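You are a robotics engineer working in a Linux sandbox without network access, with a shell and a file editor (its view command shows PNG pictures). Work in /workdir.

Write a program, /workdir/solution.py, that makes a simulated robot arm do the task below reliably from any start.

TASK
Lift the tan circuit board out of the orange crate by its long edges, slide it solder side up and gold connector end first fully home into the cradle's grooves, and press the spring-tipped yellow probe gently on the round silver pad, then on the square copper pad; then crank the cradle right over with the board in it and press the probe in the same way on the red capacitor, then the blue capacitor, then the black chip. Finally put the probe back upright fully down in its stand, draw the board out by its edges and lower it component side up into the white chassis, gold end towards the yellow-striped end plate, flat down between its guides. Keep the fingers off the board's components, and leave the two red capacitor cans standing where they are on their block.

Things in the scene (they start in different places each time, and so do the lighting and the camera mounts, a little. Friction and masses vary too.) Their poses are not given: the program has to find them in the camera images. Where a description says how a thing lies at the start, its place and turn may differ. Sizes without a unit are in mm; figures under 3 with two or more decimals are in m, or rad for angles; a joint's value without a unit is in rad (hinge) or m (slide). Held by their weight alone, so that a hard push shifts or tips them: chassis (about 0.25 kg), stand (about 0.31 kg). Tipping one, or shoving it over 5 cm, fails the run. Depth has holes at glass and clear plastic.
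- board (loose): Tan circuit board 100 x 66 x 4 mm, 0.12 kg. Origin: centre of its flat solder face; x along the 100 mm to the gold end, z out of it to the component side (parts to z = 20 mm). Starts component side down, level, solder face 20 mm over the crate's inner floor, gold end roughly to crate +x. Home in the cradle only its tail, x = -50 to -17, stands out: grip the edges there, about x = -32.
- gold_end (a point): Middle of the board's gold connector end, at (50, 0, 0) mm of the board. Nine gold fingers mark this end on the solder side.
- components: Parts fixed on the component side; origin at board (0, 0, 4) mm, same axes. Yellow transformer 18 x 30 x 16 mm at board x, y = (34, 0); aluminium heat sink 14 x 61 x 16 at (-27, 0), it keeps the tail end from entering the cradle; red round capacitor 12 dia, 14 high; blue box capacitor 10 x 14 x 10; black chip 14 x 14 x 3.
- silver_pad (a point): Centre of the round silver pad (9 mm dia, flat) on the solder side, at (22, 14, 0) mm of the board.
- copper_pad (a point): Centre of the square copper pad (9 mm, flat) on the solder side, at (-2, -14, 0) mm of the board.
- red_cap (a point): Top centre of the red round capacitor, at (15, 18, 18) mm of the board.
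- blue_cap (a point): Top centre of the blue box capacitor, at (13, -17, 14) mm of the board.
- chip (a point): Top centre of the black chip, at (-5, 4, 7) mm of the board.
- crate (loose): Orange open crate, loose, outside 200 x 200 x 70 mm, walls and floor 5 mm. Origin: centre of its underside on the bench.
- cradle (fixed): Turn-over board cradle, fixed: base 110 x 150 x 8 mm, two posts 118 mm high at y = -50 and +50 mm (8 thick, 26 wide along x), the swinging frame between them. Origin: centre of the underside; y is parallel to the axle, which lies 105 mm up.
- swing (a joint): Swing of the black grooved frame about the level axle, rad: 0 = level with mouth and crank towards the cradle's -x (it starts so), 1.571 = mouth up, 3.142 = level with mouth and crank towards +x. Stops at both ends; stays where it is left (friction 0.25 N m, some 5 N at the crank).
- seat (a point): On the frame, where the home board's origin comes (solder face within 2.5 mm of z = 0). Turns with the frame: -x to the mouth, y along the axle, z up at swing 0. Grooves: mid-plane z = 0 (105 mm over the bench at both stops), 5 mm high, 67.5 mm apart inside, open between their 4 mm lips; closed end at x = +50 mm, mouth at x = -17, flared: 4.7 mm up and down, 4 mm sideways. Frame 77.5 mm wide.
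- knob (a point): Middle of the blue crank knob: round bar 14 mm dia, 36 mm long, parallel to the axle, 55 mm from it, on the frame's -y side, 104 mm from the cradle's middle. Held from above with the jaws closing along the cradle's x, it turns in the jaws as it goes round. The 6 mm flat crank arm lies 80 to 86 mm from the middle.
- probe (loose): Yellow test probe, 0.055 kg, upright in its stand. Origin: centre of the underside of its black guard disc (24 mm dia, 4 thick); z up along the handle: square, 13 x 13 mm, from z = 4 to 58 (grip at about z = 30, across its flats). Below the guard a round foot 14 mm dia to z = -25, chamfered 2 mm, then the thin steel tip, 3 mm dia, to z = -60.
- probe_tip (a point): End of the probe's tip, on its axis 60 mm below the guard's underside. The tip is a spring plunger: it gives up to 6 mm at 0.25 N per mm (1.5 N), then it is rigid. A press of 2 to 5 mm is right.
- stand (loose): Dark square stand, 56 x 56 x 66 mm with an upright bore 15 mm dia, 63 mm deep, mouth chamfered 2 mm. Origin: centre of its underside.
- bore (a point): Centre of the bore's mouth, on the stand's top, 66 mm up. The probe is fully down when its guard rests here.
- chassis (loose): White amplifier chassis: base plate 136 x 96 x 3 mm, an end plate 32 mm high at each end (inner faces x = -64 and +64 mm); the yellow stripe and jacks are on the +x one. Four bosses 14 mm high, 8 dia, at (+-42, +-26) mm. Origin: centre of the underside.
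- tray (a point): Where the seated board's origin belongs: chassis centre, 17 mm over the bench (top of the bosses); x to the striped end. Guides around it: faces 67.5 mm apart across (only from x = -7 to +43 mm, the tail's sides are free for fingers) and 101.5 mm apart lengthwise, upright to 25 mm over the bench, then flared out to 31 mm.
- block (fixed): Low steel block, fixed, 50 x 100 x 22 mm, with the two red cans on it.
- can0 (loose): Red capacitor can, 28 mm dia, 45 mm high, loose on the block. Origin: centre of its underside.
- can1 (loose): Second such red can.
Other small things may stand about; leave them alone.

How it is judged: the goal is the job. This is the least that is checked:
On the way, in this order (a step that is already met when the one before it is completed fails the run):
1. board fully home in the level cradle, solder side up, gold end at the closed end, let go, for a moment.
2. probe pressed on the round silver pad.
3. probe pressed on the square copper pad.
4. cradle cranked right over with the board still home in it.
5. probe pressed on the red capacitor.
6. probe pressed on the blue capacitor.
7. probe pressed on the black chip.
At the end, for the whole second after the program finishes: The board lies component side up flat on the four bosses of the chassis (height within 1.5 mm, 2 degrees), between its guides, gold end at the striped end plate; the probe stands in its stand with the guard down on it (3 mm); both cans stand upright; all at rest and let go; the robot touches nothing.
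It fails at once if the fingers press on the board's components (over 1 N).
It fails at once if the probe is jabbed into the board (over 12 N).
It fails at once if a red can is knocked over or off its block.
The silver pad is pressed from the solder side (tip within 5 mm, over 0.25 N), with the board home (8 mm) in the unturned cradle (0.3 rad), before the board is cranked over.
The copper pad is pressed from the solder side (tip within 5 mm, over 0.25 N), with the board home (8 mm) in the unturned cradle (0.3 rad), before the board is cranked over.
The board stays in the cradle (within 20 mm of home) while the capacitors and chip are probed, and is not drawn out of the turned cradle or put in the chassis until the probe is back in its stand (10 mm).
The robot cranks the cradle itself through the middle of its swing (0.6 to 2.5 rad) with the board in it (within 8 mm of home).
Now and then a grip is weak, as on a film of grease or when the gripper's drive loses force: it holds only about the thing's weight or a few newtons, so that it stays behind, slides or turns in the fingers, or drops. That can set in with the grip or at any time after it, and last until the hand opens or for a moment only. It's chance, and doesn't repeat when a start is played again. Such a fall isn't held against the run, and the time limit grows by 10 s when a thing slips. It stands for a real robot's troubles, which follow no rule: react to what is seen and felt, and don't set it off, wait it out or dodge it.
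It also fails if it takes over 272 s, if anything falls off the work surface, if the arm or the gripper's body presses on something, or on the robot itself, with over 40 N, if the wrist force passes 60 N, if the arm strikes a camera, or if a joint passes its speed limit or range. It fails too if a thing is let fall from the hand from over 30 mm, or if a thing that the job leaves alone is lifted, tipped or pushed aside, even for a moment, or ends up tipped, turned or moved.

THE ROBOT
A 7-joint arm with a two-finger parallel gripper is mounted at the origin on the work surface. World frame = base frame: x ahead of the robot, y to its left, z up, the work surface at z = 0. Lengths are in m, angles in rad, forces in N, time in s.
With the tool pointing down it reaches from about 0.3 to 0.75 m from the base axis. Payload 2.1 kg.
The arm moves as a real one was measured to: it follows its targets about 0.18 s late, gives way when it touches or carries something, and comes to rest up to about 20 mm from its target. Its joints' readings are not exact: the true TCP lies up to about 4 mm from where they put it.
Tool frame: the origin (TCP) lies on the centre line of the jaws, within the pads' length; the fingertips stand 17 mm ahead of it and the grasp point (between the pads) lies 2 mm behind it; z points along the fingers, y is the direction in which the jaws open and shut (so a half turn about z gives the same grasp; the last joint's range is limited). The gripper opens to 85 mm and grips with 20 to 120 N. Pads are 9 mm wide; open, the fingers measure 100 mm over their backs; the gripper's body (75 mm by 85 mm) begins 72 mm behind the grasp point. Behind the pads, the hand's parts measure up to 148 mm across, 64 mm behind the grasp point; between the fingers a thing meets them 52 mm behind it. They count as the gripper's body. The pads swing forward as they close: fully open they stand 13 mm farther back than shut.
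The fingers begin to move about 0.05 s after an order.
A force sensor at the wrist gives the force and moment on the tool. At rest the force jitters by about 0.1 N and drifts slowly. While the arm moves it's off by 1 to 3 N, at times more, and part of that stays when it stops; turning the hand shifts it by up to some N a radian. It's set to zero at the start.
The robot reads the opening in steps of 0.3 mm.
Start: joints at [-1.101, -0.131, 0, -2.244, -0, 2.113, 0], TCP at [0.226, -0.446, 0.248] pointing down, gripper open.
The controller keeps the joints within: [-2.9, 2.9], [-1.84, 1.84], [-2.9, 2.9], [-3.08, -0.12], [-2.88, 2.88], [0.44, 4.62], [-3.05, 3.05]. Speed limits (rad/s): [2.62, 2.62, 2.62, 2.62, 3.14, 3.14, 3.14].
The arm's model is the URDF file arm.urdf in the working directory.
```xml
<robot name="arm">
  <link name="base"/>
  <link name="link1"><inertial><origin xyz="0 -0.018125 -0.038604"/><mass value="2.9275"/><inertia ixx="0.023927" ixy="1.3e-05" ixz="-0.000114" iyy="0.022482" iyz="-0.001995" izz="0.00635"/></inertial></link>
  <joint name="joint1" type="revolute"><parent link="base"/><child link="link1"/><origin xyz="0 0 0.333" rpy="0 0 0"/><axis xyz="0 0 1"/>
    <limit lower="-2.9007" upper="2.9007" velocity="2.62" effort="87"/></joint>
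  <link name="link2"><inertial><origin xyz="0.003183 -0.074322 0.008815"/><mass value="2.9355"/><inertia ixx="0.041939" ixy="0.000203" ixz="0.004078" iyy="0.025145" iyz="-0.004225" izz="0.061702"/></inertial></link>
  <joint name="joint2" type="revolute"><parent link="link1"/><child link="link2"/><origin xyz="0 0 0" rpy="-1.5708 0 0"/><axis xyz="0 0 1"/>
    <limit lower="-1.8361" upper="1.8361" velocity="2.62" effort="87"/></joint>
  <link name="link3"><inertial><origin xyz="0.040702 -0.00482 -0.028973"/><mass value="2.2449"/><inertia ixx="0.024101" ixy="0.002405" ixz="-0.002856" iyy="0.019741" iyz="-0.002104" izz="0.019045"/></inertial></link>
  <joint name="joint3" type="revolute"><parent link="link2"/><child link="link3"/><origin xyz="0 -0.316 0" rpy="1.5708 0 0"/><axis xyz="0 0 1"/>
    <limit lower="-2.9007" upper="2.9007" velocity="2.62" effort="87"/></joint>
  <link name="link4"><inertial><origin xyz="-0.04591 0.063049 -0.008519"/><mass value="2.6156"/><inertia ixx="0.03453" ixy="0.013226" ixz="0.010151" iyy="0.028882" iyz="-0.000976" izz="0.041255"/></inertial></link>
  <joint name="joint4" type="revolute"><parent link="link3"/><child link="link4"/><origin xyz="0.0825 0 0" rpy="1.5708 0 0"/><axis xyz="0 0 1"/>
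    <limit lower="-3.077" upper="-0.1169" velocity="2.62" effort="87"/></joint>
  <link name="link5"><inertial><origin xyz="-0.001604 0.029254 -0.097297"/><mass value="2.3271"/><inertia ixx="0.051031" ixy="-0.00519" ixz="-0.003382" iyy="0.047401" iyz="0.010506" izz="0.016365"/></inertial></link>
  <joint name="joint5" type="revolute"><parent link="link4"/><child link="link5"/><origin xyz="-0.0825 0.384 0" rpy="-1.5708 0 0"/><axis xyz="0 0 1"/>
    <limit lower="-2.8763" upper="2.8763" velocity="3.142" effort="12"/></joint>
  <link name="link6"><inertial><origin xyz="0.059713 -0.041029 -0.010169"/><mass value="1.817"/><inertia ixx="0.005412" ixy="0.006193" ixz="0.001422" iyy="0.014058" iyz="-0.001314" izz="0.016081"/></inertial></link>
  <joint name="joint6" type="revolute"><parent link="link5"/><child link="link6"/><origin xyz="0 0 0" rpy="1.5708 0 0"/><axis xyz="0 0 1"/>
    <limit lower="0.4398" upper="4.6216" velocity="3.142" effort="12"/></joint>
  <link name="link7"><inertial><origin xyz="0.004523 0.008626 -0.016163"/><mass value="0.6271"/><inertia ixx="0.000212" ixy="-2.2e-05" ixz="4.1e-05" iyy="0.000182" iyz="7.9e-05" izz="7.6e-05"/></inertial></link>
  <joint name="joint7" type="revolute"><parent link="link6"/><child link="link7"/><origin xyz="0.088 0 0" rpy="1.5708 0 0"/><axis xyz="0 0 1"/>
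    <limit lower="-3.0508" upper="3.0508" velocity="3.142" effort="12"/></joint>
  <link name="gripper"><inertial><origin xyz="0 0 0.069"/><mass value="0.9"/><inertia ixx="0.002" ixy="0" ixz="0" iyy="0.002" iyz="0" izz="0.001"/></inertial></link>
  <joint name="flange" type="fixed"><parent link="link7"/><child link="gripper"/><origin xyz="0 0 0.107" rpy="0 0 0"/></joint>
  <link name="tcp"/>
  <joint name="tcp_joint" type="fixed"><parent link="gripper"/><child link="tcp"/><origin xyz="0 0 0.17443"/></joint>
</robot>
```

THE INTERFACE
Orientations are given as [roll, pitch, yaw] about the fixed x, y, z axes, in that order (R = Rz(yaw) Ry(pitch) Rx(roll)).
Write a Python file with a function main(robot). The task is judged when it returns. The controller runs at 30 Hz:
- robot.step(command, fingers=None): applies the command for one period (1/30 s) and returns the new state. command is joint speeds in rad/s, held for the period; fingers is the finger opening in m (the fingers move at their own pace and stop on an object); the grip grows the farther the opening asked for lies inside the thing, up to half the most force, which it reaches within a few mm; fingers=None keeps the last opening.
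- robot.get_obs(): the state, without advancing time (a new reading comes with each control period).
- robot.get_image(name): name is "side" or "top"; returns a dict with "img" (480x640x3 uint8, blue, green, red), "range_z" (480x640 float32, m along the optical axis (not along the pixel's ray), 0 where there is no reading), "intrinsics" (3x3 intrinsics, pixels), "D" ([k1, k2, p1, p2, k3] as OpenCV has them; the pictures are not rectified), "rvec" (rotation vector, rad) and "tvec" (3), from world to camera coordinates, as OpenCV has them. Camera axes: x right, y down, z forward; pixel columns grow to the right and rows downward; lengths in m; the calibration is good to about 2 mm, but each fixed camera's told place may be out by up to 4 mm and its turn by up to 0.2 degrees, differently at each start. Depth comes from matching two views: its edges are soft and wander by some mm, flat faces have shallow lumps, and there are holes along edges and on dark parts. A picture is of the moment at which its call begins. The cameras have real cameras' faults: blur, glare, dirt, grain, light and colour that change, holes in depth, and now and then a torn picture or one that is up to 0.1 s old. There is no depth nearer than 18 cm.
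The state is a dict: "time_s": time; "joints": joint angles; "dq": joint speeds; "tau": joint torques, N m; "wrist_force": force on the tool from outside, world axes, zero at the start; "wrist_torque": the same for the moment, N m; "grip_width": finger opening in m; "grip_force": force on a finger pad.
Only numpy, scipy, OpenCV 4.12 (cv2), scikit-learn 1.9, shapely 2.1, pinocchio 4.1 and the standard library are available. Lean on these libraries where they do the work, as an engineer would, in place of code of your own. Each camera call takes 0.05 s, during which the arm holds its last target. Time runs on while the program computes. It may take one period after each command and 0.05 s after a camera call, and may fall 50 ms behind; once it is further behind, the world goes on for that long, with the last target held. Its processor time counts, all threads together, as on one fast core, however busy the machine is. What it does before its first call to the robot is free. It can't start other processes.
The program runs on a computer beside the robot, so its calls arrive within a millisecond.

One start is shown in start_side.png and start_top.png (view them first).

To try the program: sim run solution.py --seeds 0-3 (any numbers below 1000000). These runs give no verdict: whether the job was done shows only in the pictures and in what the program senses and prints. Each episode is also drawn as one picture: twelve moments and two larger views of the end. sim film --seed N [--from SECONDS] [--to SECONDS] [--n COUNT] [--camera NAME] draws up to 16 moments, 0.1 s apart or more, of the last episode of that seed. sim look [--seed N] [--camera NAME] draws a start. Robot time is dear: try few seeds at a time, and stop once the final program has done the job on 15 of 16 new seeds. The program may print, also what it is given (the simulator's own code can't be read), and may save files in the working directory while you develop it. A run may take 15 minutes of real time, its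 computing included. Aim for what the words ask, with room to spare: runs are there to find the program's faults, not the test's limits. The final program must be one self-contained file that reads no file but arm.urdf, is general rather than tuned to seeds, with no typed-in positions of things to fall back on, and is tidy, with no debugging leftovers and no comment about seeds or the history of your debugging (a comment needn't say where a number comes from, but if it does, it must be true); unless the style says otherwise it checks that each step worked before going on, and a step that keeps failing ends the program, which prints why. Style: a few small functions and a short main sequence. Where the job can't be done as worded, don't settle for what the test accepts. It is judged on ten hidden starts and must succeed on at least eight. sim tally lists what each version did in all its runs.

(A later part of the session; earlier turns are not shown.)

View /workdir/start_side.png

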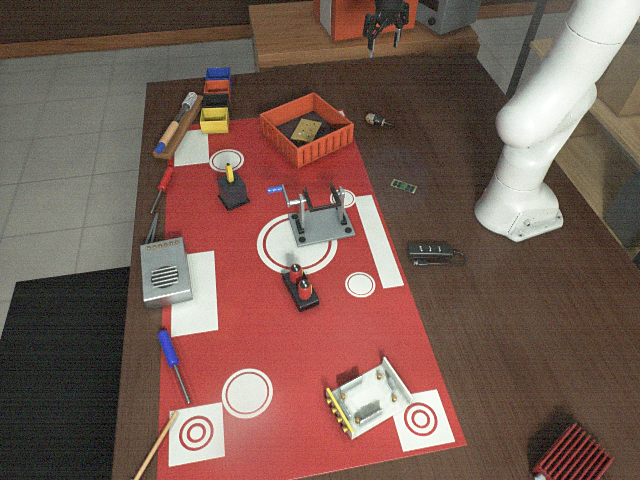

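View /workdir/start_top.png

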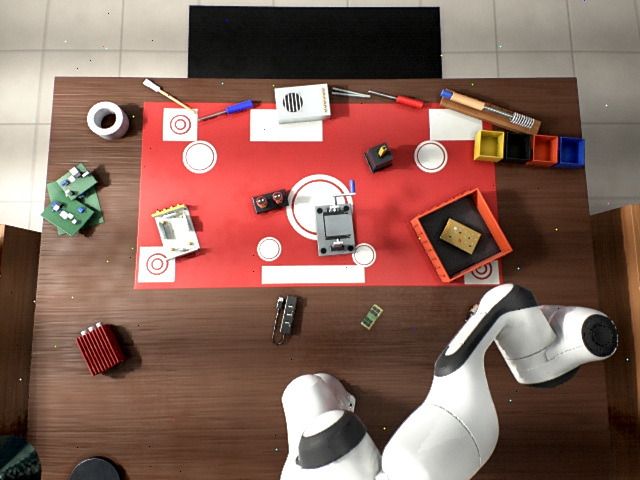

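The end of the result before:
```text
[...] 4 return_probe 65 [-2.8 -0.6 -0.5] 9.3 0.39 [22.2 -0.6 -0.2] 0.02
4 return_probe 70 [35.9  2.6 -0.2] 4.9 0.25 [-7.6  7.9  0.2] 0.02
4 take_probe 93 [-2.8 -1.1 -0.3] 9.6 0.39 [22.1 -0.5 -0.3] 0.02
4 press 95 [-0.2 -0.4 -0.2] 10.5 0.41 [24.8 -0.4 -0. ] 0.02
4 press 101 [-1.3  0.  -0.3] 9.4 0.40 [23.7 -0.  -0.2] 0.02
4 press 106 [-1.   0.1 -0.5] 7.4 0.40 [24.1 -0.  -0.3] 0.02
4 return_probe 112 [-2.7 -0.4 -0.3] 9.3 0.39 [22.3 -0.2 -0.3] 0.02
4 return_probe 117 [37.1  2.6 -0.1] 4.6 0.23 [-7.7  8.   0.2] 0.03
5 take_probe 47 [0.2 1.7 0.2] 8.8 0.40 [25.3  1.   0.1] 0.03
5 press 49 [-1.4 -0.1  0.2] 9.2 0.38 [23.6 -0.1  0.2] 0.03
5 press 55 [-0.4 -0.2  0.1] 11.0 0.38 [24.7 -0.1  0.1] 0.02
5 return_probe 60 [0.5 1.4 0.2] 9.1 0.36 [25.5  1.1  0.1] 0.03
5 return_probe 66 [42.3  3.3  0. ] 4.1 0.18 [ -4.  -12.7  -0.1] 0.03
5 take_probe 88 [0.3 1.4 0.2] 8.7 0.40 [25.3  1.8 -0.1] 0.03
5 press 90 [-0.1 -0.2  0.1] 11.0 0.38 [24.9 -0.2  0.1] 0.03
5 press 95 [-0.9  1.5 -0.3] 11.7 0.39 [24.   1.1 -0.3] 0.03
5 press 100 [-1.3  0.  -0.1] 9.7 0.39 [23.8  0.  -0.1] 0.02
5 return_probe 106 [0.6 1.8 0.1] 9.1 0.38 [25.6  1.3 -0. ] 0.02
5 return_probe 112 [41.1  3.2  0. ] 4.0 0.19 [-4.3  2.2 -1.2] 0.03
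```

```bash
cd /workdir; cat > dev/cl.py <<'E'
import sys; sys.path.insert(0,'dev'); from sc import *; from solution import *
from multiprocessing import Pool
CR=[box(-100,100,-100,-95,0,70), box(-100,100,95,100,0,70), box(-100,-95,-100,100,0,70), box(95,100,-100,100,0,70)]
def f(i):
    r=R(i); sc=Scene(r); top,side=sc.look('top',5),sc.look('side',5)
    c=planar(locate([top],[box(-100,100,-100,-95,69,70), box(-100,100,95,100,69,70), box(-100,-95,-100,100,69,70), box(95,100,-100,100,69,70)],spot(height_map(top),[box(-100,100,-100,100,0,5)]+[b for b in CR],90)))
    B=inv(c)@sc.board; p=apply(B,MM*np.array([(-33+a,b,0) for a in (-12,12) for b in (-58,58)]))
    st=apply(inv(sc.cradle),sc.stand[:3,3])/MM
    return '%2d board off %3.0f %3.0f yaw %3.0f clear %4.0f | stand %4.0f %4.0f r %3.0f| ev %4.0f shows %d %d'%(i,*B[:2,3]/MM,np.degrees(nearest(heading(B),0,np.pi/2)),95-np.abs(p[:,:2]).max()/MM,*st[:2],np.hypot(*st[:2]),pad_evidence([top,side],sc.board),board_shows(top,sc.board),board_shows(side,sc.board))
if __name__=='__main__': print('\n'.join(Pool(4).map(f,range(32))))
E
OMP_NUM_THREADS=1 python3 dev/cl.py
```

```text
 0 board off -804 -179 yaw -44 clear -782 | stand -292   46 r 295| ev  371 shows 1 1
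 1 board off -79 -235 yaw  33 clear -177 | stand  124 -108 r 164| ev  277 shows 1 1
 2 board off -552 -187 yaw  21 clear -528 | stand  210  -46 r 215| ev  513 shows 1 1
 3 board off -84 849 yaw   5 clear -816 | stand -344 -186 r 392| ev  362 shows 1 1
 4 board off 160 -455 yaw   8 clear -412 | stand  236 -111 r 261| ev  226 shows 1 1
 5 board off 693 245 yaw  30 clear -670 | stand -152  -36 r 156| ev  232 shows 1 1
 6 board off -568 -448 yaw -10 clear -527 | stand  189   11 r 189| ev  552 shows 1 1
 7 board off  97 649 yaw -27 clear -626 | stand -269 -270 r 381| ev  295 shows 1 1
 8 board off 141 -533 yaw  -3 clear -494 | stand -310 -219 r 379| ev  352 shows 1 1
 9 board off 237  30 yaw -13 clear -209 | stand  109 -135 r 173| ev  183 shows 1 1
10 board off -58 -520 yaw  33 clear -494 | stand  122 -120 r 171| ev  314 shows 1 1
11 board off -46 -583 yaw   1 clear -468 | stand  189  -49 r 195| ev  210 shows 1 1
12 board off 555  11 yaw -18 clear -458 | stand -147 -112 r 185| ev  268 shows 1 1
13 board off 154 631 yaw -25 clear -602 | stand -145  -92 r 172| ev  343 shows 1 1
14 board off 168 557 yaw  38 clear -536 | stand -237  -68 r 247| ev  288 shows 1 1
15 board off -570 -331 yaw -25 clear -541 | stand  194  -87 r 213| ev  347 shows 1 1
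16 board off 198 428 yaw   2 clear -390 | stand -172  -74 r 187| ev  333 shows 1 1
17 board off 137 -722 yaw  40 clear -701 | stand -185 -119 r 220| ev  336 shows 1 1
18 board off -29 -191 yaw  39 clear -128 | stand  231 -251 r 341| ev  174 shows 1 1
19 board off -187 837 yaw  14 clear -809 | stand  232  -89 r 249| ev  315 shows 1 1
20 board off 194 460 yaw  26 clear -436 | stand -200 -173 r 265| ev  352 shows 1 1
21 board off  25 -793 yaw  15 clear -693 | stand  -76 -158 r 175| ev  331 shows 1 1
22 board off 127 -305 yaw -37 clear -244 | stand  193 -174 r 260| ev  323 shows 1 1
23 board off 184 -243 yaw  43 clear -221 | stand  335  -33 r 337| ev  356 shows 1 1
24 board off 645 122 yaw  -8 clear -602 | stand -335   14 r 336| ev  352 shows 1 1
25 board off  79 -581 yaw -39 clear -517 | stand -108 -112 r 155| ev  320 shows 1 1
26 board off  42 -721 yaw  13 clear -693 | stand  178 -216 r 280| ev  357 shows 1 1
27 board off 424  50 yaw  42 clear -401 | stand -278 -115 r 301| ev  345 shows 1 1
28 board off -261 -657 yaw  31 clear -600 | stand -292 -161 r 333| ev  296 shows 1 0
29 board off 204 -599 yaw -39 clear -524 | stand  261 -228 r 346| ev  333 shows 1 1
30 board off -364 -300 yaw  15 clear -320 | stand -143  -80 r 164| ev  365 shows 1 1
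31 board off 567  28 yaw -32 clear -545 | stand  132 -180 r 223| ev  275 shows 1 1
```

```bash
cd /workdir; python3 - <<'E'
s=open('dev/cl.py').read()
s=s.replace("spot(height_map(top),[box(-100,100,-100,100,0,5)]+[b for b in CR],90)","spot(H,[box(-100,100,-100,100,0,5)]+CR,90)").replace("    c=planar","    H=height_map(top); I,J=np.indices(H.shape); H[np.hypot(MAP_CORNER[0]+J*CELL-sc.board[0,3],MAP_CORNER[1]+I*CELL-sc.board[1,3])>.19]=0\n    c=planar").replace("-95,0,70","-88,0,70").replace("95,100,0,70","88,100,0,70").replace("box(-100,-95,-100,100,0,70), box(95,100,-100,100,0,70)]\ndef","box(-100,-88,-100,100,0,70), box(88,100,-100,100,0,70)]\ndef")
open('dev/cl.py','w').write(s)
E
OMP_NUM_THREADS=1 python3 dev/cl.py | cut -c1-42 | paste - -
```

```text
 0 board off   8  20 yaw  18 clear   27 | 	 1 board off   0   6 yaw  19 clear   26 | 
 2 board off  13  27 yaw   2 clear   11 | 	 3 board off  25   1 yaw  25 clear   -2 | 
 4 board off  28 -11 yaw  -1 clear   10 | 	 5 board off -14   3 yaw   1 clear   34 | 
 6 board off -13  35 yaw  -2 clear    0 | 	 7 board off  -9   5 yaw -19 clear   21 | 
 8 board off  15  -5 yaw  24 clear   35 | 	 9 board off  -0   6 yaw   5 clear   33 | 
10 board off  -3   8 yaw  12 clear   32 | 	11 board off   6  12 yaw  -6 clear   27 | 
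12 board off  27  18 yaw -25 clear   25 | 	13 board off   2   5 yaw  -9 clear   36 | 
14 board off   8  -4 yaw -27 clear   19 | 	15 board off  11   6 yaw  -3 clear   28 | 
16 board off  -2  -4 yaw   3 clear   31 | 	17 board off   5  13 yaw  -9 clear   17 | 
18 board off  -2  -1 yaw  38 clear   22 | 	19 board off  -7   6 yaw  15 clear   21 | 
20 board off  -2 -21 yaw  14 clear   23 | 	21 board off  -6   9 yaw -37 clear   15 | 
22 board off -18   0 yaw   4 clear   16 | 	23 board off  -4  12 yaw   1 clear   26 | 
24 board off -12  20 yaw   9 clear   11 | 	25 board off  -7  -5 yaw  11 clear   23 | 
26 board off -13 -22 yaw -24 clear   18 | 	27 board off  -1  -2 yaw  43 clear   24 | 
28 board off   6  11 yaw -13 clear   32 | 	29 board off   8 -16 yaw -20 clear    9 | 
30 board off   2 -13 yaw -28 clear   10 | 	31 board off  22  15 yaw  -1 clear   14 |
```

```bash
cd /workdir; cp solution.py dev/v2_solution.py; python3 - <<'E'
s=open('solution.py').read()
def rep(a,b):
    global s
    assert s.count(a)==1,(s.count(a),a)
    s=s.replace(a,b)
def between(a,b,new):
    global s
    i=s.index(a); j=s.index(b,i) if b else len(s)
    s=s[:i]+new+s[j:]

rep('''"""Test a circuit board in the turn-over cradle and fit it into the chassis."""''',
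'''"""Test a circuit board in the turn-over cradle and fit it into the chassis.

Things are found in the top camera's height map and placed exactly by fitting their outlines to the colour edges
in both cameras. Three touches on the cradle tie the arm's frame to the cameras'. Every step is checked by touch
or by sight and taken again if a thing has slipped.
"""''')
rep("PROBE = [drum(0, 0, 1.5, -60, -25), drum(0, 0, 7, -25, 0), drum(0, 0, 12, 0, 4), HANDLE]",
    "PROBE_NOSE = [drum(0, 0, 1.5, -60, -25), np.r_[drum(0, 0, 5, -25, 0), drum(0, 0, 7, -23, 0)], drum(0, 0, 12, 0, 4)]")
rep('''BOARD_IN_CRATE = [box(-62, 62, -45, 45, 0, 5), box(-50, 50, -33, 33, 21, 25)]
''','''CRATE_FLOOR = 5
BOARD_RELIEF = [box(-62, 62, -45, 45, 0, CRATE_FLOOR), box(-50, 50, -33, 33, 0, CRATE_FLOOR + 20)]
''')
between("    def cloud(self):","def relief(",'''    def cloud(self, mask=True):
        v, u = np.nonzero((self.depth > 0) & mask)
        rays = np.c_[u, v, np.ones(len(u))] @ inv(self.K).T
        return apply(inv(self.T), rays * self.depth[v, u, None])

    def hidden(self, points):
        """Which of the points have something in front of them."""
        return self.depth_gap(points) < -25 * MM

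    def depth_gap(self, points):
        """How far behind each point the seen surface lies; zero where there is no reading."""
        u, v = np.clip(np.round(self.project(points)).astype(int), 0, [639, 479]).T
        return np.where(self.depth[v, u] > 0, self.depth[v, u] - apply(self.T, points)[:, 2], 0)


def yellowness(bgr):
    """Well above zero on the tan board and the yellow probe; zero or less on red, orange, white and grey."""
    blue, green, red = np.moveaxis(bgr, -1, 0)
    return (green - blue - 0.5 * np.abs(red - green)) / (np.abs(green) + 40)


CELL, MAP_CORNER, MAP_SHAPE = 4 * MM, np.array([0.2, -0.62]), (310, 150)


def plan_view(points, values):
    """The greatest of the points' values in each cell of the area that the arm can reach."""
    cells = np.round((points[:, :2] - MAP_CORNER) / CELL).astype(int)
    keep = ((cells >= 0) & (cells < MAP_SHAPE[::-1])).all(1) & (points[:, 2] < 0.16)
    grid = np.full(MAP_SHAPE, -1, np.float32)
    np.maximum.at(grid, (cells[keep, 1], cells[keep, 0]), values[keep])
    return np.where(grid < -0.5, np.maximum(cv2.medianBlur(grid, 3), 0), grid)


def plane(points):
    """(a, b, c) of the best plane z = a x + b y + c."""
    return np.linalg.lstsq(np.c_[points[:, :2], np.ones(len(points))], points[:, 2], rcond=None)[0]


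def height_map(view):
    points = view.cloud()
    a, b, c = plane(points[np.abs(points[:, 2]) < 12 * MM])
    return plan_view(points, points @ [-a, -b, 1] - c)


''')
rep('''    """Rough (x, y, yaw) of a shape in the height map; its yaw repeats after `span` degrees."""''','''    """Rough pose of a shape in the height map; its yaw repeats after `span` degrees."""''')
rep("    return np.array(min(found)[1:])","    return planar(min(found)[1:])")
rep("    return points, normals, uv + shift[:, None] * normals, weight","    return points, normals, uv + shift[:, None] * normals, weight * ~view.hidden(apply(T, points))")
between("def locate(","def solder_up",'''def search(views, parts, place, *ranges):
    """The parameters, from a grid of them, whose pose place(x) shows the strongest outline."""
    tries = np.stack(np.meshgrid(*ranges, indexing="ij"), -1).reshape(-1, len(ranges))
    return tries[edge_scores(views, parts, np.array([place(x) for x in tries])).argmax()]


def locate(views, parts, guess):
    """Exact pose of a shape that is within 12 mm and 6 degrees of the guess in the guess's x-y plane."""
    def place(x):
        return guess @ planar(x)

    shifts = np.arange(-12, 13, 2) * MM
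    rough = search(views, parts, place, shifts, shifts, np.radians(np.arange(-6, 7, 2)))
    return place(fit(lambda x: [(view, parts, place(x)) for view in views], rough, np.array([0.01, 0.01, 0.2])))


def refine(views, parts, guess):
    """Exact pose of a shape in all six degrees of freedom."""
    spread = np.array([0.004] * 3 + [0.05] * 3)
    return guess @ twist(fit(lambda x: [(view, parts, guess @ twist(x)) for view in views], np.zeros(6), spread))


''')
between("def yellowness(bgr):\n    \"\"\"Well above zero on the tan board and the yellow probe; zero or less on red, orange, white and grey.\"\"\"\n    blue, green, red = np.moveaxis(bgr, -1, 0)\n    return (green - blue - 0.5 * np.abs(red - green)) / (green + 40)","def board_shows",'''def lying(place, floor, solder_side_up):
    """Pose of the board lying at a place on a floor that is `floor` mm high."""
    return place @ (pose(z=(floor + 20) * MM, roll=np.pi) if solder_side_up else pose(z=floor * MM))


''')
rep("np.abs(depth_gap(view, points) +","np.abs(view.depth_gap(points) +")
rep("seen = depth_gap(view, points) > -20 * MM","seen = ~view.hidden(points)")
between("class Scene:","# ---------------------------------------------------------------- arm",'''class Scene:
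    """The two cameras, brought into agreement with each other, and the poses of the things they found."""

    def __init__(self, robot):
        self.robot = robot
        top, side = views = View(robot, "top", 7), View(robot, "side", 5)
        grid = height_map(top)
        cradle = locate([top], CRADLE, spot(grid, CRADLE_RELIEF, 360))
        side.T = side.T @ pose(*(locate([side], CRADLE, cradle) - cradle)[:3, 3])
        things = [(CRADLE, cradle), (STAND, locate(views, STAND, spot(grid, STAND, 90))),
                  (CHASSIS, locate(views, CHASSIS, spot(grid, CHASSIS_RELIEF, 360)))]

        def sights(x):
            return [(view, parts, inv(view.T) @ twist(error) @ view.T @ T @ planar(shift))
                    for view, error in zip(views, x[9:].reshape(2, 6))
                    for (parts, T), shift in zip(things, x[:9].reshape(3, 3))]

        x = fit(sights, np.zeros(21), np.r_[[0.01, 0.01, 0.2] * 3, [0.002] * 6, [0.005] * 3, [0.003] * 3])
        self.cradle, self.stand, self.chassis = [T @ planar(v) for (_, T), v in zip(things, x[:9].reshape(3, 3))]
        top.T, side.T = twist(x[9:15]) @ top.T, twist(x[15:]) @ side.T
        self.mounts = {"top": top.T, "side": side.T}
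        self.swing = 0.0
        self.board = gold_end_first(views, locate([top], [PLATE], lying(spot(grid, BOARD_RELIEF, 180), CRATE_FLOOR, True)))
        self.crate_spot = pose(*self.board[:2, 3], yaw=heading(self.board))
        if not any(board_shows(view, self.board) for view in views):
            raise Failed("the board is not to be seen in the crate")
        self.other_yellow = [self.yellow_besides_board(view) for view in views]

    def yellow_besides_board(self, view):
        mask = (yellowness(view.img) > 0.04).astype(np.uint8)
        around = view.project(apply(self.board, box(-58, 58, -41, 41, 0, 20)))
        cv2.fillConvexPoly(mask, cv2.convexHull(around.astype(np.int32)), 0)
        return cv2.dilate(mask, np.ones((3, 3))) > 0

    def look(self, name="side", count=3):
        view = View(self.robot, name, count)
        view.T = self.mounts[name]
        return view

    def look_twice(self):
        return [self.look("top", 5), self.look("side", 3)]

    def seat(self):
        """Pose of the home board, which lies on the lower lips of the grooves."""
        return self.cradle @ pose(z=(AXLE - 0.5) * MM, pitch=self.swing) @ pose(SEAT_X * MM, 0, 2 * MM, roll=np.pi)

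    def tray(self):
        return self.chassis @ pose(z=17 * MM)

    def knob(self, swing):
        return at(self.cradle, -CRANK * np.cos(swing), KNOB_Y, AXLE + CRANK * np.sin(swing))

    def in_grooves(self):
        _, y, z = apply(inv(self.seat()), self.board[:3, 3])
        return np.hypot(y, z) < 3 * MM

    def short_of_home(self, view):
        """How far the board stands out of the cradle; None if it is not in the grooves."""
        seat = self.seat()
        parts = [box(-50, -49, -33, 33, 0, 4), *board_shape(seat)[1:]]
        gap, = search([view], parts, lambda x: seat @ pose(-x[0]), np.arange(-2, 60) * MM)
        gap, _ = fit(lambda x: [(view, parts, seat @ pose(-x[0], x[1]))], [gap, 0], np.array([0.005, 0.002]))
        print("  short", round(gap / MM, 1))
        return gap if board_shows(view, seat @ pose(-gap)) else None

    def check_home(self):
        gap = self.short_of_home(self.look())
        if gap is None or gap > 3.5 * MM:
            raise Slipped("the board is not home in the cradle")
        self.board = self.seat()

    def find_swing(self):
        """The frame's angle, from where both cameras see the blue knob."""
        swings = np.linspace(0, np.pi, 91)
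        bar = np.array([self.knob(swing) for swing in swings])[:, None] + np.outer([-9, 0, 9], self.cradle[:3, 1] * MM)
        blue = sum(np.clip(view.colour(view.project(bar)) @ [1, 0, -1], -20, 80).mean(1) for view in self.look_twice())
        self.swing = swings[blue > blue.max() - 10].mean()

    def find_board(self):
        """Look for the board in the grooves and else wherever a tan patch of its size has turned up."""
        views = self.look_twice()
        self.chassis = locate(views, CHASSIS[:3], self.chassis)
        gap = self.short_of_home(views[1])
        if gap is not None:
            self.board = self.seat() @ pose(-gap)
            return
        points = np.vstack([view.cloud((yellowness(view.img) > 0.06) & ~other)
                            for view, other in zip(views, self.other_yellow)])
        place = spot(plan_view(points, np.full(len(points), 4 * MM)), [PLATE], 180)
        points = points[(np.abs(apply(inv(place), points)[:, :2]) < [0.044, 0.027]).all(1)]
        if len(points) < 60:
            raise Failed("the board is lost from sight")
        a, b, c = plane(apply(inv(place), points))
        slope = place @ pose(z=c, roll=np.arctan(b), pitch=-np.arctan(a))
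        floor = CRATE_FLOOR if np.linalg.norm((place - self.crate_spot)[:2, 3]) < 0.1 else 0
        found = []
        for solder_side_up in (True, False):
            for turn in (pose(), pose(yaw=np.pi)):
                level = lying(place @ turn, floor, solder_side_up)
                tilted = lying(slope @ turn, -20 if solder_side_up else -5, solder_side_up)
                parts = board_shape(level)
                found += [(1.05, locate(views, parts, level)), (1.0, refine(views, parts, locate(views, parts, tilted)))]

        def merit(bonus, T):
            return bonus * sum(edge_scores(views, parts, T[None])[0] for parts in ([PLATE], board_shape(T)[1:]))

        _, self.board = max(found, key=lambda entry: merit(*entry))
        print("  found", np.round(self.board[:3, 3] / MM), np.round(np.degrees(pin.rpy.matrixToRpy(self.board[:3, :3].copy()))))
        if not any(board_shows(view, self.board) for view in views):
            raise Failed("the board is lost from sight")

    def board_in_tray(self):
        views = self.look_twice()
        self.chassis = locate(views, CHASSIS[:3], self.chassis)
        board = refine(views, board_shape(self.tray()), self.tray())
        miss = inv(self.tray()) @ board
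        print("  final", np.round(miss[:3, 3] / MM, 1), np.round(np.degrees(pin.log3(miss[:3, :3].copy())), 1))
        return (any(board_shows(view, board) for view in views) and np.abs(miss[:3, 3]).max() < 3.5 * MM
                and np.linalg.norm(pin.log3(miss[:3, :3].copy())) < 0.06)

    def probe_in_stand(self):
        handle = apply(self.stand, np.outer([95, 105, 115], MM * UP))
        view = self.look()
        return yellowness(view.colour(view.project(handle)[None])).mean() > 0.15


''')
rep("        self.opening = None\n","        self.opening = None\n        self.held = None  # pose in the hand of the thing it holds\n")
rep('''    def go(self, hand, speed=0.3):''','''    def go(self, hand, speed=0.3):''')
rep('''        self.over(down([0.12, -0.48, 0], -1.3), 0.25)
''','''        self.rise()
        start, end = self.goal, as_goal(down([0.12, -0.48, 0.25], -1.3))
        if start[1] > -0.3:
            self.go(down([0.4, -0.3, 0.25], -0.65), 0.4)
        self.go(pose(*end))
''')
s=s.replace('''        start, end = self.goal, as_goal(down([0.12, -0.48, 0.25], -1.3))
        if start[1] > -0.3:
            self.go(down([0.4, -0.3, 0.25], -0.65), 0.4)
        self.go(pose(*end))
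''','''        if self.goal[1] > -0.1:
            self.go(down([0.4, -0.25, 0.25], -0.55), 0.4)
        self.go(down([0.12, -0.48, 0.25], -1.3))
''')
rep('''        for self.opening in np.linspace(self.obs["grip_width"], opening, 12):
''','''        self.held = None
        for self.opening in np.linspace(self.obs["grip_width"], opening, 12):
''')
rep('''    def firm(self):''','''    def grip_firmly(self, opening, wide, speed=0.025):
        """Grip, and grip afresh if the pads report too little force."""
        for _ in range(TRIES):
            self.grip(opening, speed)
            if self.firm():
                return
            missed = self.empty()
            print("  weak", self.obs["grip_force"])
            self.release(wide)
            if missed:
                break
        raise Slipped("no firm grip")

    def firm(self):''')
rep("MM, DT = 1e-3, 1 / 30\n","MM, DT = 1e-3, 1 / 30\nTRIES = 4\n")
between("# ---------------------------------------------------------------- board",None,'''# ---------------------------------------------------------------- crank

KNOB_OPEN, KNOB_SHUT = 30 * MM, 12.5 * MM


def knob_grip(scene, swing):
    return down(scene.knob(swing) + 2 * MM * (UP - scene.cradle[:3, 1]),
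                nearest(heading(scene.cradle) + np.pi / 2, 0, np.pi))


def turn_knob(arm, scene, stop):
    """Take the knob round to a stop, holding it lightly so that it turns in the jaws."""
    start = scene.swing

    def path(share):
        # The soft arm lags behind; its lead is kept tangent to the circle, so that it does not strain the axle.
        x, _, z = apply(inv(scene.cradle), arm.position()) - (AXLE + 2) * MM * UP
        swing = nearest(np.arctan2(z, -x), np.pi / 2, 2 * np.pi)
        tangent = scene.cradle[:3, :3] @ [np.sin(swing), 0, np.cos(swing)]
        wanted = start + share * (stop - start + 0.2 * np.sign(stop - start))
        return as_goal(moved(knob_grip(scene, swing), CRANK * MM * (wanted - swing) * tangent))

    arm.opening = KNOB_OPEN
    arm.over(knob_grip(scene, start))
    arm.go(knob_grip(scene, start))
    arm.settle()
    arm.grip(KNOB_SHUT)
    arm.follow(path, 1 + 1.5 * abs(stop - start), limit=30, soft=True)
    arm.wait(0.2, soft=True)
    arm.relax()
    arm.release(KNOB_OPEN)


def knob_at_stop(arm, scene, stop):
    """Push the knob down with the shut fingers; True if it then lies at the axle's height."""
    above = moved(knob_grip(scene, stop), (16 + FINGERTIP) * MM * UP)
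    arm.over(above, max(above[2, 3], arm.goal[2] + 30 * MM))
    arm.opening = 0.0
    arm.go(above)
    met = arm.feel(-UP, 28 * MM, 0.012, 8.0)
    arm.rise()
    print("  knob top", None if met is None else met[2] / MM - FINGERTIP)
    return met is not None and abs(met[2] / MM - FINGERTIP - (AXLE + 7)) < 2


def crank(arm, scene, stop):
    """Crank the frame to one of its stops."""
    if scene.swing == stop:
        return
    for _ in range(TRIES):
        turn_knob(arm, scene, stop)
        if knob_at_stop(arm, scene, stop):
            scene.swing = stop
            return
        print("Again: the frame is short of its stop")
        arm.park()
        scene.find_swing()
    raise Failed("the cradle does not go over")


# ---------------------------------------------------------------- board

TAIL = -33
BOARD_OPEN, BOARD_SHUT = 78 * MM, 58 * MM
DRAW = 72 * MM  # from home to just clear of the cradle's mouth


def grip_board(arm, board, target):
    """Grip the edges of the board's tail, with the hand turned so that it can bring the board to the target."""
    def effort(hand):
        here, there = wrist_turn(hand), wrist_turn(target @ inv(board) @ hand)
        return abs(here - there) + 10 * (max(abs(here), abs(there)) > 2.6)

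    hand = board @ pose(TAIL * MM, 0, 2 * MM, roll=0 if solder_up(board) else np.pi) @ pose(z=-3 * MM)
    hand = min((hand, hand @ pose(yaw=np.pi)), key=effort)
    arm.opening = BOARD_OPEN
    arm.over(hand @ pose(z=-32 * MM))
    arm.go(hand @ pose(z=-32 * MM))
    arm.settle()
    met = arm.feel(hand[:3, 2], 32 * MM, 0.025, 3.0)
    if met is not None and np.linalg.norm(met - hand[:3, 3]) > 3.5 * MM:
        raise Slipped("the fingers did not get down beside the board")
    arm.settle()
    arm.grip_firmly(BOARD_SHUT, BOARD_OPEN - 4 * MM)
    print("  grip", np.round(apply(inv(hand), arm.position()) / MM, 1))
    arm.held = inv(hand @ pose(z=apply(inv(hand), arm.position())[2])) @ board


def lift_board(arm, board, target):
    grip_board(arm, board, target)
    arm.shift(12 * MM * UP, 0.025)
    if not arm.firm():
        arm.shift(-12 * MM * UP)
        arm.release(BOARD_OPEN)
        raise Slipped("the grip gave way as the board was lifted")


def see_held_board(arm, scene):
    """The board's pose in the hand as the side camera sees it."""
    arm.settle()
    view, hand = scene.look(), arm.pose()
    parts = board_shape(hand @ arm.held)

    def slid(along, tilt, lower=0.0, across=0.0):
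        return pose(along, across, lower, pitch=tilt) @ arm.held

    rough = search([view], parts, lambda x: hand @ slid(*x), np.arange(-14, 15, 2) * MM, np.radians(np.arange(-14, 15, 2)))
    x = fit(lambda x: [(view, parts, hand @ slid(*x))], [*rough, 0, 0], np.array([0.003, 0.05, 0.001, 0.002]))
    print("  held", np.round(x * [1e3, 57.3, 1e3, 1e3], 1), board_shows(view, hand @ slid(*x)))
    if arm.empty() or not board_shows(view, hand @ slid(*x)) or abs(x[0]) > 8 * MM or abs(x[1]) > 0.17:
        raise Slipped("the board moved in the fingers")
    return slid(*x[:3])


def carry_board(arm, scene, target):
    """Bring the board above a target pose; returns the hand pose that puts it there."""
    arm.over(target @ inv(arm.held))
    return target @ inv(see_held_board(arm, scene))


def lay_down(arm, scene):
    """Lay a board that has drooped in the fingers into the crate, rolling it down about its gold end."""
    side = solder_up(arm.pose() @ arm.held)
    boards = [lying(scene.crate_spot @ pose(yaw=turn), CRATE_FLOOR, side) for turn in (0, np.pi)]
    board = min(boards, key=lambda T: abs(wrist_turn(T @ inv(arm.held))))
    hand, length = board @ inv(arm.held), (50 - TAIL) * MM
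    rest = (18 if side else 2) * MM

    def path(share):
        droop = (1 - share) * np.pi / 2
        height = max(length * np.sin(droop), (length - 7 * MM) * np.sin(droop) + rest * np.cos(droop))
        return as_goal(moved(hand, length * (1 - np.cos(droop)) * board[:3, 0] + (height - rest) * UP))

    arm.over(pose(*path(0)))
    arm.go(moved(pose(*path(0)), 20 * MM * UP))
    arm.feel(-UP, 22 * MM, 0.03, 3.0)
    arm.follow(path, 3.0, limit=20, soft=True)
    arm.release(BOARD_OPEN)


def push_home(arm, scene, distance):
    """Slide the held board along the grooves and let go of it if they carry it."""
    seat = scene.seat()
    met = arm.feel(seat[:3, 0], distance + 20 * MM, 0.02, 6.0, give=0.002)
    short = -apply(inv(seat), (arm.pose() @ arm.held)[:3, 3])[0]
    print("  home", np.round(apply(inv(seat), arm.position()) / MM, 1), met is not None)
    if met is None or abs(short) > 4 * MM:
        gap = scene.short_of_home(scene.look())
        if gap is None or gap > 35 * MM:
            arm.feel(-seat[:3, 0], max(DRAW - short, MM), 0.03, 12.0, give=0.002)
            raise Slipped("the board missed the grooves")
    arm.release(BOARD_OPEN)
    arm.rise()
    scene.check_home()


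def load(arm, scene):
    """Get the board home in the cradle, whichever side of it is up."""
    if scene.in_grooves():
        short = -apply(inv(scene.seat()), scene.board[:3, 3])[0]
        if short > 2.5 * MM:
            grip_board(arm, scene.board, scene.seat())
            push_home(arm, scene, short)
        return
    crank(arm, scene, 0.0 if solder_up(scene.board) else np.pi)
    mouth = moved(scene.seat() @ pose(-DRAW), 0.5 * MM * UP)
    lift_board(arm, scene.board, mouth)
    hand = carry_board(arm, scene, mouth)
    arm.go(moved(hand, 25 * MM * UP))
    arm.go(hand, 0.04)
    arm.settle()
    push_home(arm, scene, DRAW)


def turn_board(arm, scene, swing):
    """End with the board home in the cradle and the frame at the given stop."""
    load(arm, scene)
    if scene.swing != swing:
        crank(arm, scene, swing)
        scene.check_home()


def fit_into_chassis(arm, scene):
    if solder_up(scene.board):
        turn_board(arm, scene, np.pi)
    if scene.in_grooves():
        grip_board(arm, scene.board, scene.tray())
        inside = DRAW + apply(inv(scene.seat()), scene.board[:3, 3])[0]
        if arm.feel(-scene.seat()[:3, 0], inside, 0.03, 12.0, give=0.002) is not None:
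            arm.release(BOARD_OPEN)
            raise Slipped("the board stuck in the grooves")
    else:
        lift_board(arm, scene.board, scene.tray())
    hand = carry_board(arm, scene, scene.tray())
    arm.go(moved(hand, 22 * MM * UP))
    arm.settle()
    arm.feel(-UP, 34 * MM, 0.01, 4.0, give=0.003)
    print("  tray", np.round(apply(inv(hand), arm.position()) / MM, 1))
    if arm.position()[2] > hand[2, 3] + 16 * MM:
        raise Slipped("the board came down on the chassis's end plate")
    arm.release(BOARD_OPEN)
    arm.park()
    if not scene.board_in_tray():
        raise Slipped("the board is not flat between the guides")


def handle_board(arm, scene, step, *args):
    """Take a step with the board; after a slip, put the board down, find it and start the step again."""
    for _ in range(TRIES):
        try:
            return step(arm, scene, *args)
        except Slipped as trouble:
            print("Again:", trouble)
        if arm.held is not None and not arm.empty():
            lay_down(arm, scene)
        arm.held = None
        arm.park()
        scene.find_board()
    raise Failed("the board keeps slipping")


# ---------------------------------------------------------------- probe

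PROBE_IN_HAND = pose(z=30 * MM, roll=np.pi)
PROBE_TIP = 60 * MM  # below the guard
PROBE_OPEN, PROBE_SHUT = 24 * MM, 7 * MM
SPRING, PRESS = 250.0, 3.6 * MM


def take_probe(arm, scene, centre):
    """Grip the probe and lift it out of its stand.

    With `centre`, a first grip across the other flats finds the handle's place along the pads."""
    yaw = nearest(heading(scene.stand), 0, np.pi / 2)
    grip = scene.stand[:3, 3] + STAND_TOP * MM * UP + PROBE_IN_HAND[:3, 3]
    hand = down(grip, yaw - centre * np.copysign(np.pi / 2, yaw))
    arm.opening = PROBE_OPEN
    arm.over(hand)
    arm.go(moved(hand, 50 * MM * UP))
    arm.settle()
    arm.go(hand, 0.05)
    arm.settle()
    if centre:
        arm.grip(PROBE_SHUT, 0.01)
        arm.release(PROBE_OPEN)
        arm.go(down(np.r_[arm.goal[:2], grip[2]], yaw))
        arm.settle()
    arm.grip_firmly(PROBE_SHUT, PROBE_OPEN - 6 * MM, 0.01)
    print("  probe", np.round((arm.position() - grip) / MM, 1))
    scene.stand, arm.held = pose(*arm.goal[:2], yaw=yaw), PROBE_IN_HAND
    arm.shift(30 * MM * UP, 0.035)
    if not arm.firm():
        raise Slipped("the grip gave way as the probe was lifted")


def see_held_probe(arm, scene):
    """How far the probe has slid and turned in the fingers, as the side camera sees it, and its pose there."""
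    arm.settle()
    if arm.empty():
        raise Slipped("the probe has left the fingers")
    view, hand = scene.look(), arm.pose()

    def slid(x):
        return pose(x[2], pitch=x[1]) @ arm.held @ pose(z=-x[0])

    tries = np.stack(np.meshgrid(np.arange(-14, 42, 1.5) * MM, np.radians(np.arange(-12, 13, 2)), 0), -1).reshape(-1, 3)
    poses = np.array([hand @ slid(x) for x in tries])
    foot = (poses @ [0, 0, -20 * MM, 1])[:, None, :3] + MM * np.array([(0, 0, -3), (3, 0, -3), (-3, 0, -3), (0, 0, -8)])
    yellow = np.clip(yellowness(view.colour(view.project(foot))).mean(1) / 0.25, 0, 1)
    rough = tries[np.argmax(yellow * edge_scores([view], PROBE_NOSE[1:], poses))]
    x = fit(lambda x: [(view, PROBE_NOSE, hand @ slid(x))], rough, np.array([0.002, 0.02, 0.0005]))
    print("  nose", np.round(x * [1e3, 57.3, 1e3], 1))
    return abs(x[0]) > 4.5 * MM or abs(x[1]) > 0.06, slid(x)


def contact_height(heights, forces, expected):
    """The likeliest height at which the tip's spring began to give, from the drawing and the force so far."""
    guesses = expected + np.arange(-5, 6, 0.2) * MM
    rest = np.array(forces) - SPRING * np.clip(guesses[:, None] - np.array(heights), 0, None)
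    return guesses[np.argmin(rest.var(1) * len(forces) / 0.5 + ((guesses - expected) / (1.2 * MM)) ** 2)]


def press(arm, scene, point):
    """Press the tip on a point until its spring has given by PRESS."""
    hand = pose(*(point + PROBE_TIP * UP)) @ inv(arm.held)
    expected = contact = hand[2, 3]
    arm.over(hand)
    slipped, _ = see_held_probe(arm, scene)
    if slipped:
        raise Slipped("the probe moved in the fingers")
    arm.go(moved(hand, 8 * MM * UP))
    arm.settle()
    heights, forces, rest = [], [], arm.force(8)[2]
    while arm.goal[2] > max(contact, expected - 3 * MM) - PRESS and arm.force()[2] < rest + 3:
        arm.tick(arm.goal - np.r_[0.005 * DT * UP, 0, 0, 0])
        heights.append(arm.position()[2])
        forces.append(arm.force(1)[2])
        contact = contact_height(heights, forces, expected)
    arm.wait(0.5)
    felt = arm.force(10)[2] - np.median([rest] + [f for z, f in zip(heights, forces) if z > contact])
    print("  press", np.round([(contact - expected) / MM, (contact - arm.position()[2]) / MM, felt], 2))
    arm.rise()
    return 0.3 < felt < 2.5


def return_probe(arm, scene):
    """Put the probe fully down in its stand and let go."""
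    seated = scene.stand @ pose(z=STAND_TOP * MM)
    for _ in range(TRIES):
        held = arm.held
        if np.linalg.norm(arm.goal[:2] - seated[:2, 3]) > 5 * MM or arm.goal[2] > 0.15:
            arm.rise()
            slipped, seen = see_held_probe(arm, scene)
            held = seen if slipped else held
            arm.over(seated @ inv(held), TRAVEL_Z + max(0.0, held[2, 3] - arm.held[2, 3]))
            slipped, seen = see_held_probe(arm, scene)
            held = seen if slipped else held
        hand = seated @ inv(held)
        arm.go(moved(hand, 31 * MM * UP))
        arm.settle()
        arm.feel(-UP, 45 * MM, 0.015, 2.5, give=0.004)
        print("  stand", np.round((arm.position() - hand[:3, 3]) / MM, 1))
        if arm.position()[2] < hand[2, 3] + 8 * MM:
            arm.release(PROBE_OPEN)
            return
        arm.rise()
    raise Failed("the probe does not go into its stand")


def probe(arm, scene, points, centre=False):
    """Press the probe on the board's points in turn and put it back; after a slip, grip it afresh in its stand."""
    todo = list(points)
    for _ in range(TRIES):
        try:
            take_probe(arm, scene, centre)
            while todo:
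                if not any(press(arm, scene, at(scene.seat(), *points[todo[0]])) for _ in range(2)):
                    raise Slipped(f"the {todo[0]} was not felt")
                print("Pressed the", todo.pop(0))
        except Slipped as trouble:
            print("Again:", trouble)
        if arm.held is not None and not arm.empty():
            try:
                return_probe(arm, scene)
            except Slipped as trouble:
                print(trouble)
        arm.release(PROBE_OPEN)
        arm.over(down(scene.stand[:3, 3], arm.goal[5]))
        if not scene.probe_in_stand():
            raise Failed("the probe has fallen outside its stand")
        if not todo:
            return
    raise Failed("the probe keeps slipping")


def main(robot):
    arm = Arm(robot)
    try:
        arm.park()
        scene = Scene(robot)
        calibrate(arm, scene)
        handle_board(arm, scene, turn_board, 0.0)
        probe(arm, scene, PADS, centre=True)
        handle_board(arm, scene, turn_board, np.pi)
        probe(arm, scene, COMPONENTS)
        handle_board(arm, scene, fit_into_chassis)
        print("Done: the board is tested and lies in the chassis")
    except Failed as trouble:
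        print("Stopped:", trouble)
''')
open('solution.py','w').write(s)
E
sed -i 's/^  for i in (2,9,11):/  for i in range(32):/; s/t=time.time(); sc=S.Scene(R(i)); print(\[np.round(\[\*T\[:2,3\],S.heading(T)\],3) for T in (sc.cradle,sc.stand,sc.chassis,sc.board)\],time.time()-t)/sc=S.Scene(R(i)); B=sc.board; C=sc.chassis; t=time.time(); print(i,sc.probe_in_stand(),end=" "); sc.find_board(); sc.find_swing(); print("    ",np.round(S.pin.log6(S.pin.SE3(S.inv(B)@sc.board)).vector*[1e3,1e3,1e3,57,57,57],1),np.round((sc.chassis-C)[:2,3]*1e3,1),round(sc.swing,2),round(time.time()-t,1)); sc.swing=0/' dev/sc.py; OMP_NUM_THREADS=1 python3 dev/sc.py | paste - - - | tr -s ' '
```

```text
0 True short 71.7	 found [ 451. -296. 25.] [180. 0. 35.]	 [-0.3 0.2 -0. 0. 0. -0.1] [-0.1 0.1] 0.09 0.7
1 True short 1.5	 found [549. 359. 25.] [180. 0. -63.]	 [ 0.3 1.5 0. -0. 0. -0.2] [ 0.2 -0. ] 0.07 0.7
2 True short 40.6	 found [ 496. -222. 14.] [ -4. 20. -90.]	 [ 23.4 6.4 0.6 -116.4 -118.1 -24.5] [0. 0.1] 0.07 0.7
3 True short 34.3	 found [531. 360. 25.] [180. 0. -89.]	 [ 26.8 0.5 -0. -0. 0. -89. ] [ 0.4 -0.1] 0.1 0.8
4 True short -0.4	 found [ 444. -287. 25.] [180. -0. 89.]	 [ 0.3 0. 0. 0. 0. -0.1] [-0. 0.1] 0.05 0.7
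5 True short 28.2	 found [488. 303. 25.] [ 180. 0. -169.]	 [ 1.6 -1.5 -0. -0. -0. 0.1] [ 0.4 -0.1] 0.05 0.8
6 True short -7.6	 found [ 403. -214. 25.] [180. 0. 25.]	 [-0.1 0.2 0. 0. -0. -0.1] [-0. -0.] 0.07 0.8
7 True short 35.8	 found [400. 434. 25.] [180. 0. -9.]	 [-0.3 -0.6 -0. -0. 0. -0. ] [0.1 0.2] 0.07 0.8
8 True short 33.7	 found [ 532. -170. 25.] [180. 0. -4.]	 [ 0.1 0.1 0. -0. -0. -0.2] [-0.1 0.2] 0.07 0.7
9 True short 34.4	 found [459. 384. 25.] [180. 0. -64.]	 [ 0.4 0.2 0. -0. 0. -0.1] [0.1 0.1] 0.07 0.8
10 True short -1.8	 found [ 490. -365. 25.] [180. 0. 132.]	 [-0.3 -0.2 0. 0. -0. 0.1] [2.7 0.6] 0.1 0.7
11 True short 35.1	 found [ 345. -384. 25.] [180. 0. -83.]	 [-0.3 -0.2 -0. -0. -0. -0.1] [-0. 0.2] 0.09 0.7
12 True short 39.0	 found [454. 248. 25.] [180. 0. 65.]	 [-0.5 -0. 0. 0. -0. -0. ] [ 0.7 -0.2] 0.09 0.8
13 True short 17.2	 found [493. 337. 25.] [ 180. 0. -113.]	 [ 0.1 0.1 0. -0. -0. 0. ] [ 0.4 -0.2] 0.07 0.8
14 True short -1.2	 found [541. 260. 25.] [ 180. 0. -143.]	 [-0.7 0.3 0. -0. -0. 0. ] [0.2 0.1] 0.07 0.8
15 True short 19.3	 found [ 475. -308. 25.] [180. -0. 41.]	 [-0. -0. -0. -0. 0. -0.2] [0.1 0.1] 0.05 0.7
16 True short -4.9	 found [507. 260. 25.] [180. -0. 17.]	 [-0.4 -1.3 -0. -0. -0. -0.1] [0.2 0.1] 0.07 0.8
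17 True short 10.3	 found [ 511. -309. 25.] [180. 0. 35.]	 [-0.3 0.3 0. 0. -0. -0.1] [-0.1 0. ] 0.09 0.7
18 True short 39.6	 found [466. 382. 25.] [180. 0. -72.]	 [-0.1 0.9 0. -0. 0. -0.2] [ 0.2 -0. ] 0.07 0.8
19 True short 3.2	 found [370. 422. 25.] [ 180. 0. -161.]	 [ 1.4 -0. 0. -0. 0. 0.1] [0.5 0.1] 0.09 0.8
20 True short 57.8	 found [485. 210. 25.] [ 180. 0. -150.]	 [-0.8 0.6 0. -0. 0. 0.1] [-0.1 0.2] 0.07 0.7
21 True short 33.1	 found [ 422. -432. 25.] [180. 0. -76.]	 [ 0.2 -0. -0. -0. -0. 0.2] [-1.9 -6. ] 0.05 0.7
22 True short 59.0	 found [498. 222. 25.] [180. 0. -26.]	 [ 0.2 0.4 0. -0. 0. -0. ] [-0.1 0. ] 0.07 0.7
23 True short 39.8	 found [ 455. -269. 25.] [180. 0. 43.]	 [-0. 0.1 0. -0. 0. -0.1] [-0.1 0.2] 0.07 0.7
24 True short -7.3	 found [402. 349. 25.] [ 180. 0. -114.]	 [-0.5 1.4 0. -0. 0. -0. ] [ 0.2 -0. ] 0.07 0.8
25 True short 56.4	 found [ 520. -332. 25.] [180. 0. -28.]	 [-0.2 0. 0. -0. 0. -0.1] [ 0.1 -0. ] 0.07 0.7
26 True short 50.3	 found [ 464. -411. 25.] [180. 0. 15.]	 [-0.3 0.2 0. -0. -0. -0.1] [0.1 0.1] 0.07 0.7
27 True short 47.8	 found [511. 211. 25.] [180. 0. -63.]	 [-0.7 -0.5 0. -0. 0. -0.1] [ 0.1 -0.1] 0.07 0.7
28 True short 0.1	 found [ 517. -377. 25.] [ 180. 0. -128.]	 [ 0. 0.3 0. -0. -0. 0.1] [-0. 0.1] 0.07 0.7
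29 True short 6.1	 found [ 540. -381. 25.] [180. 0. -44.]	 [ -0.8 -27.1 -0. -0. -0. -91.4] [-0.2 0.1] 0.07 0.7
30 True short 62.5	 found [ 500. -291. 25.] [180. -0. 176.]	 [ 0.3 -0.2 -0. -0. 0. 0.2] [-0. 0.1] 0.09 0.7
31 True short 8.3	 found [518. 262. 25.] [180. 0. -47.]	 [ 0.2 1. 0. -0. -0. -0. ] [0.3 0. ] 0.1 0.8
```

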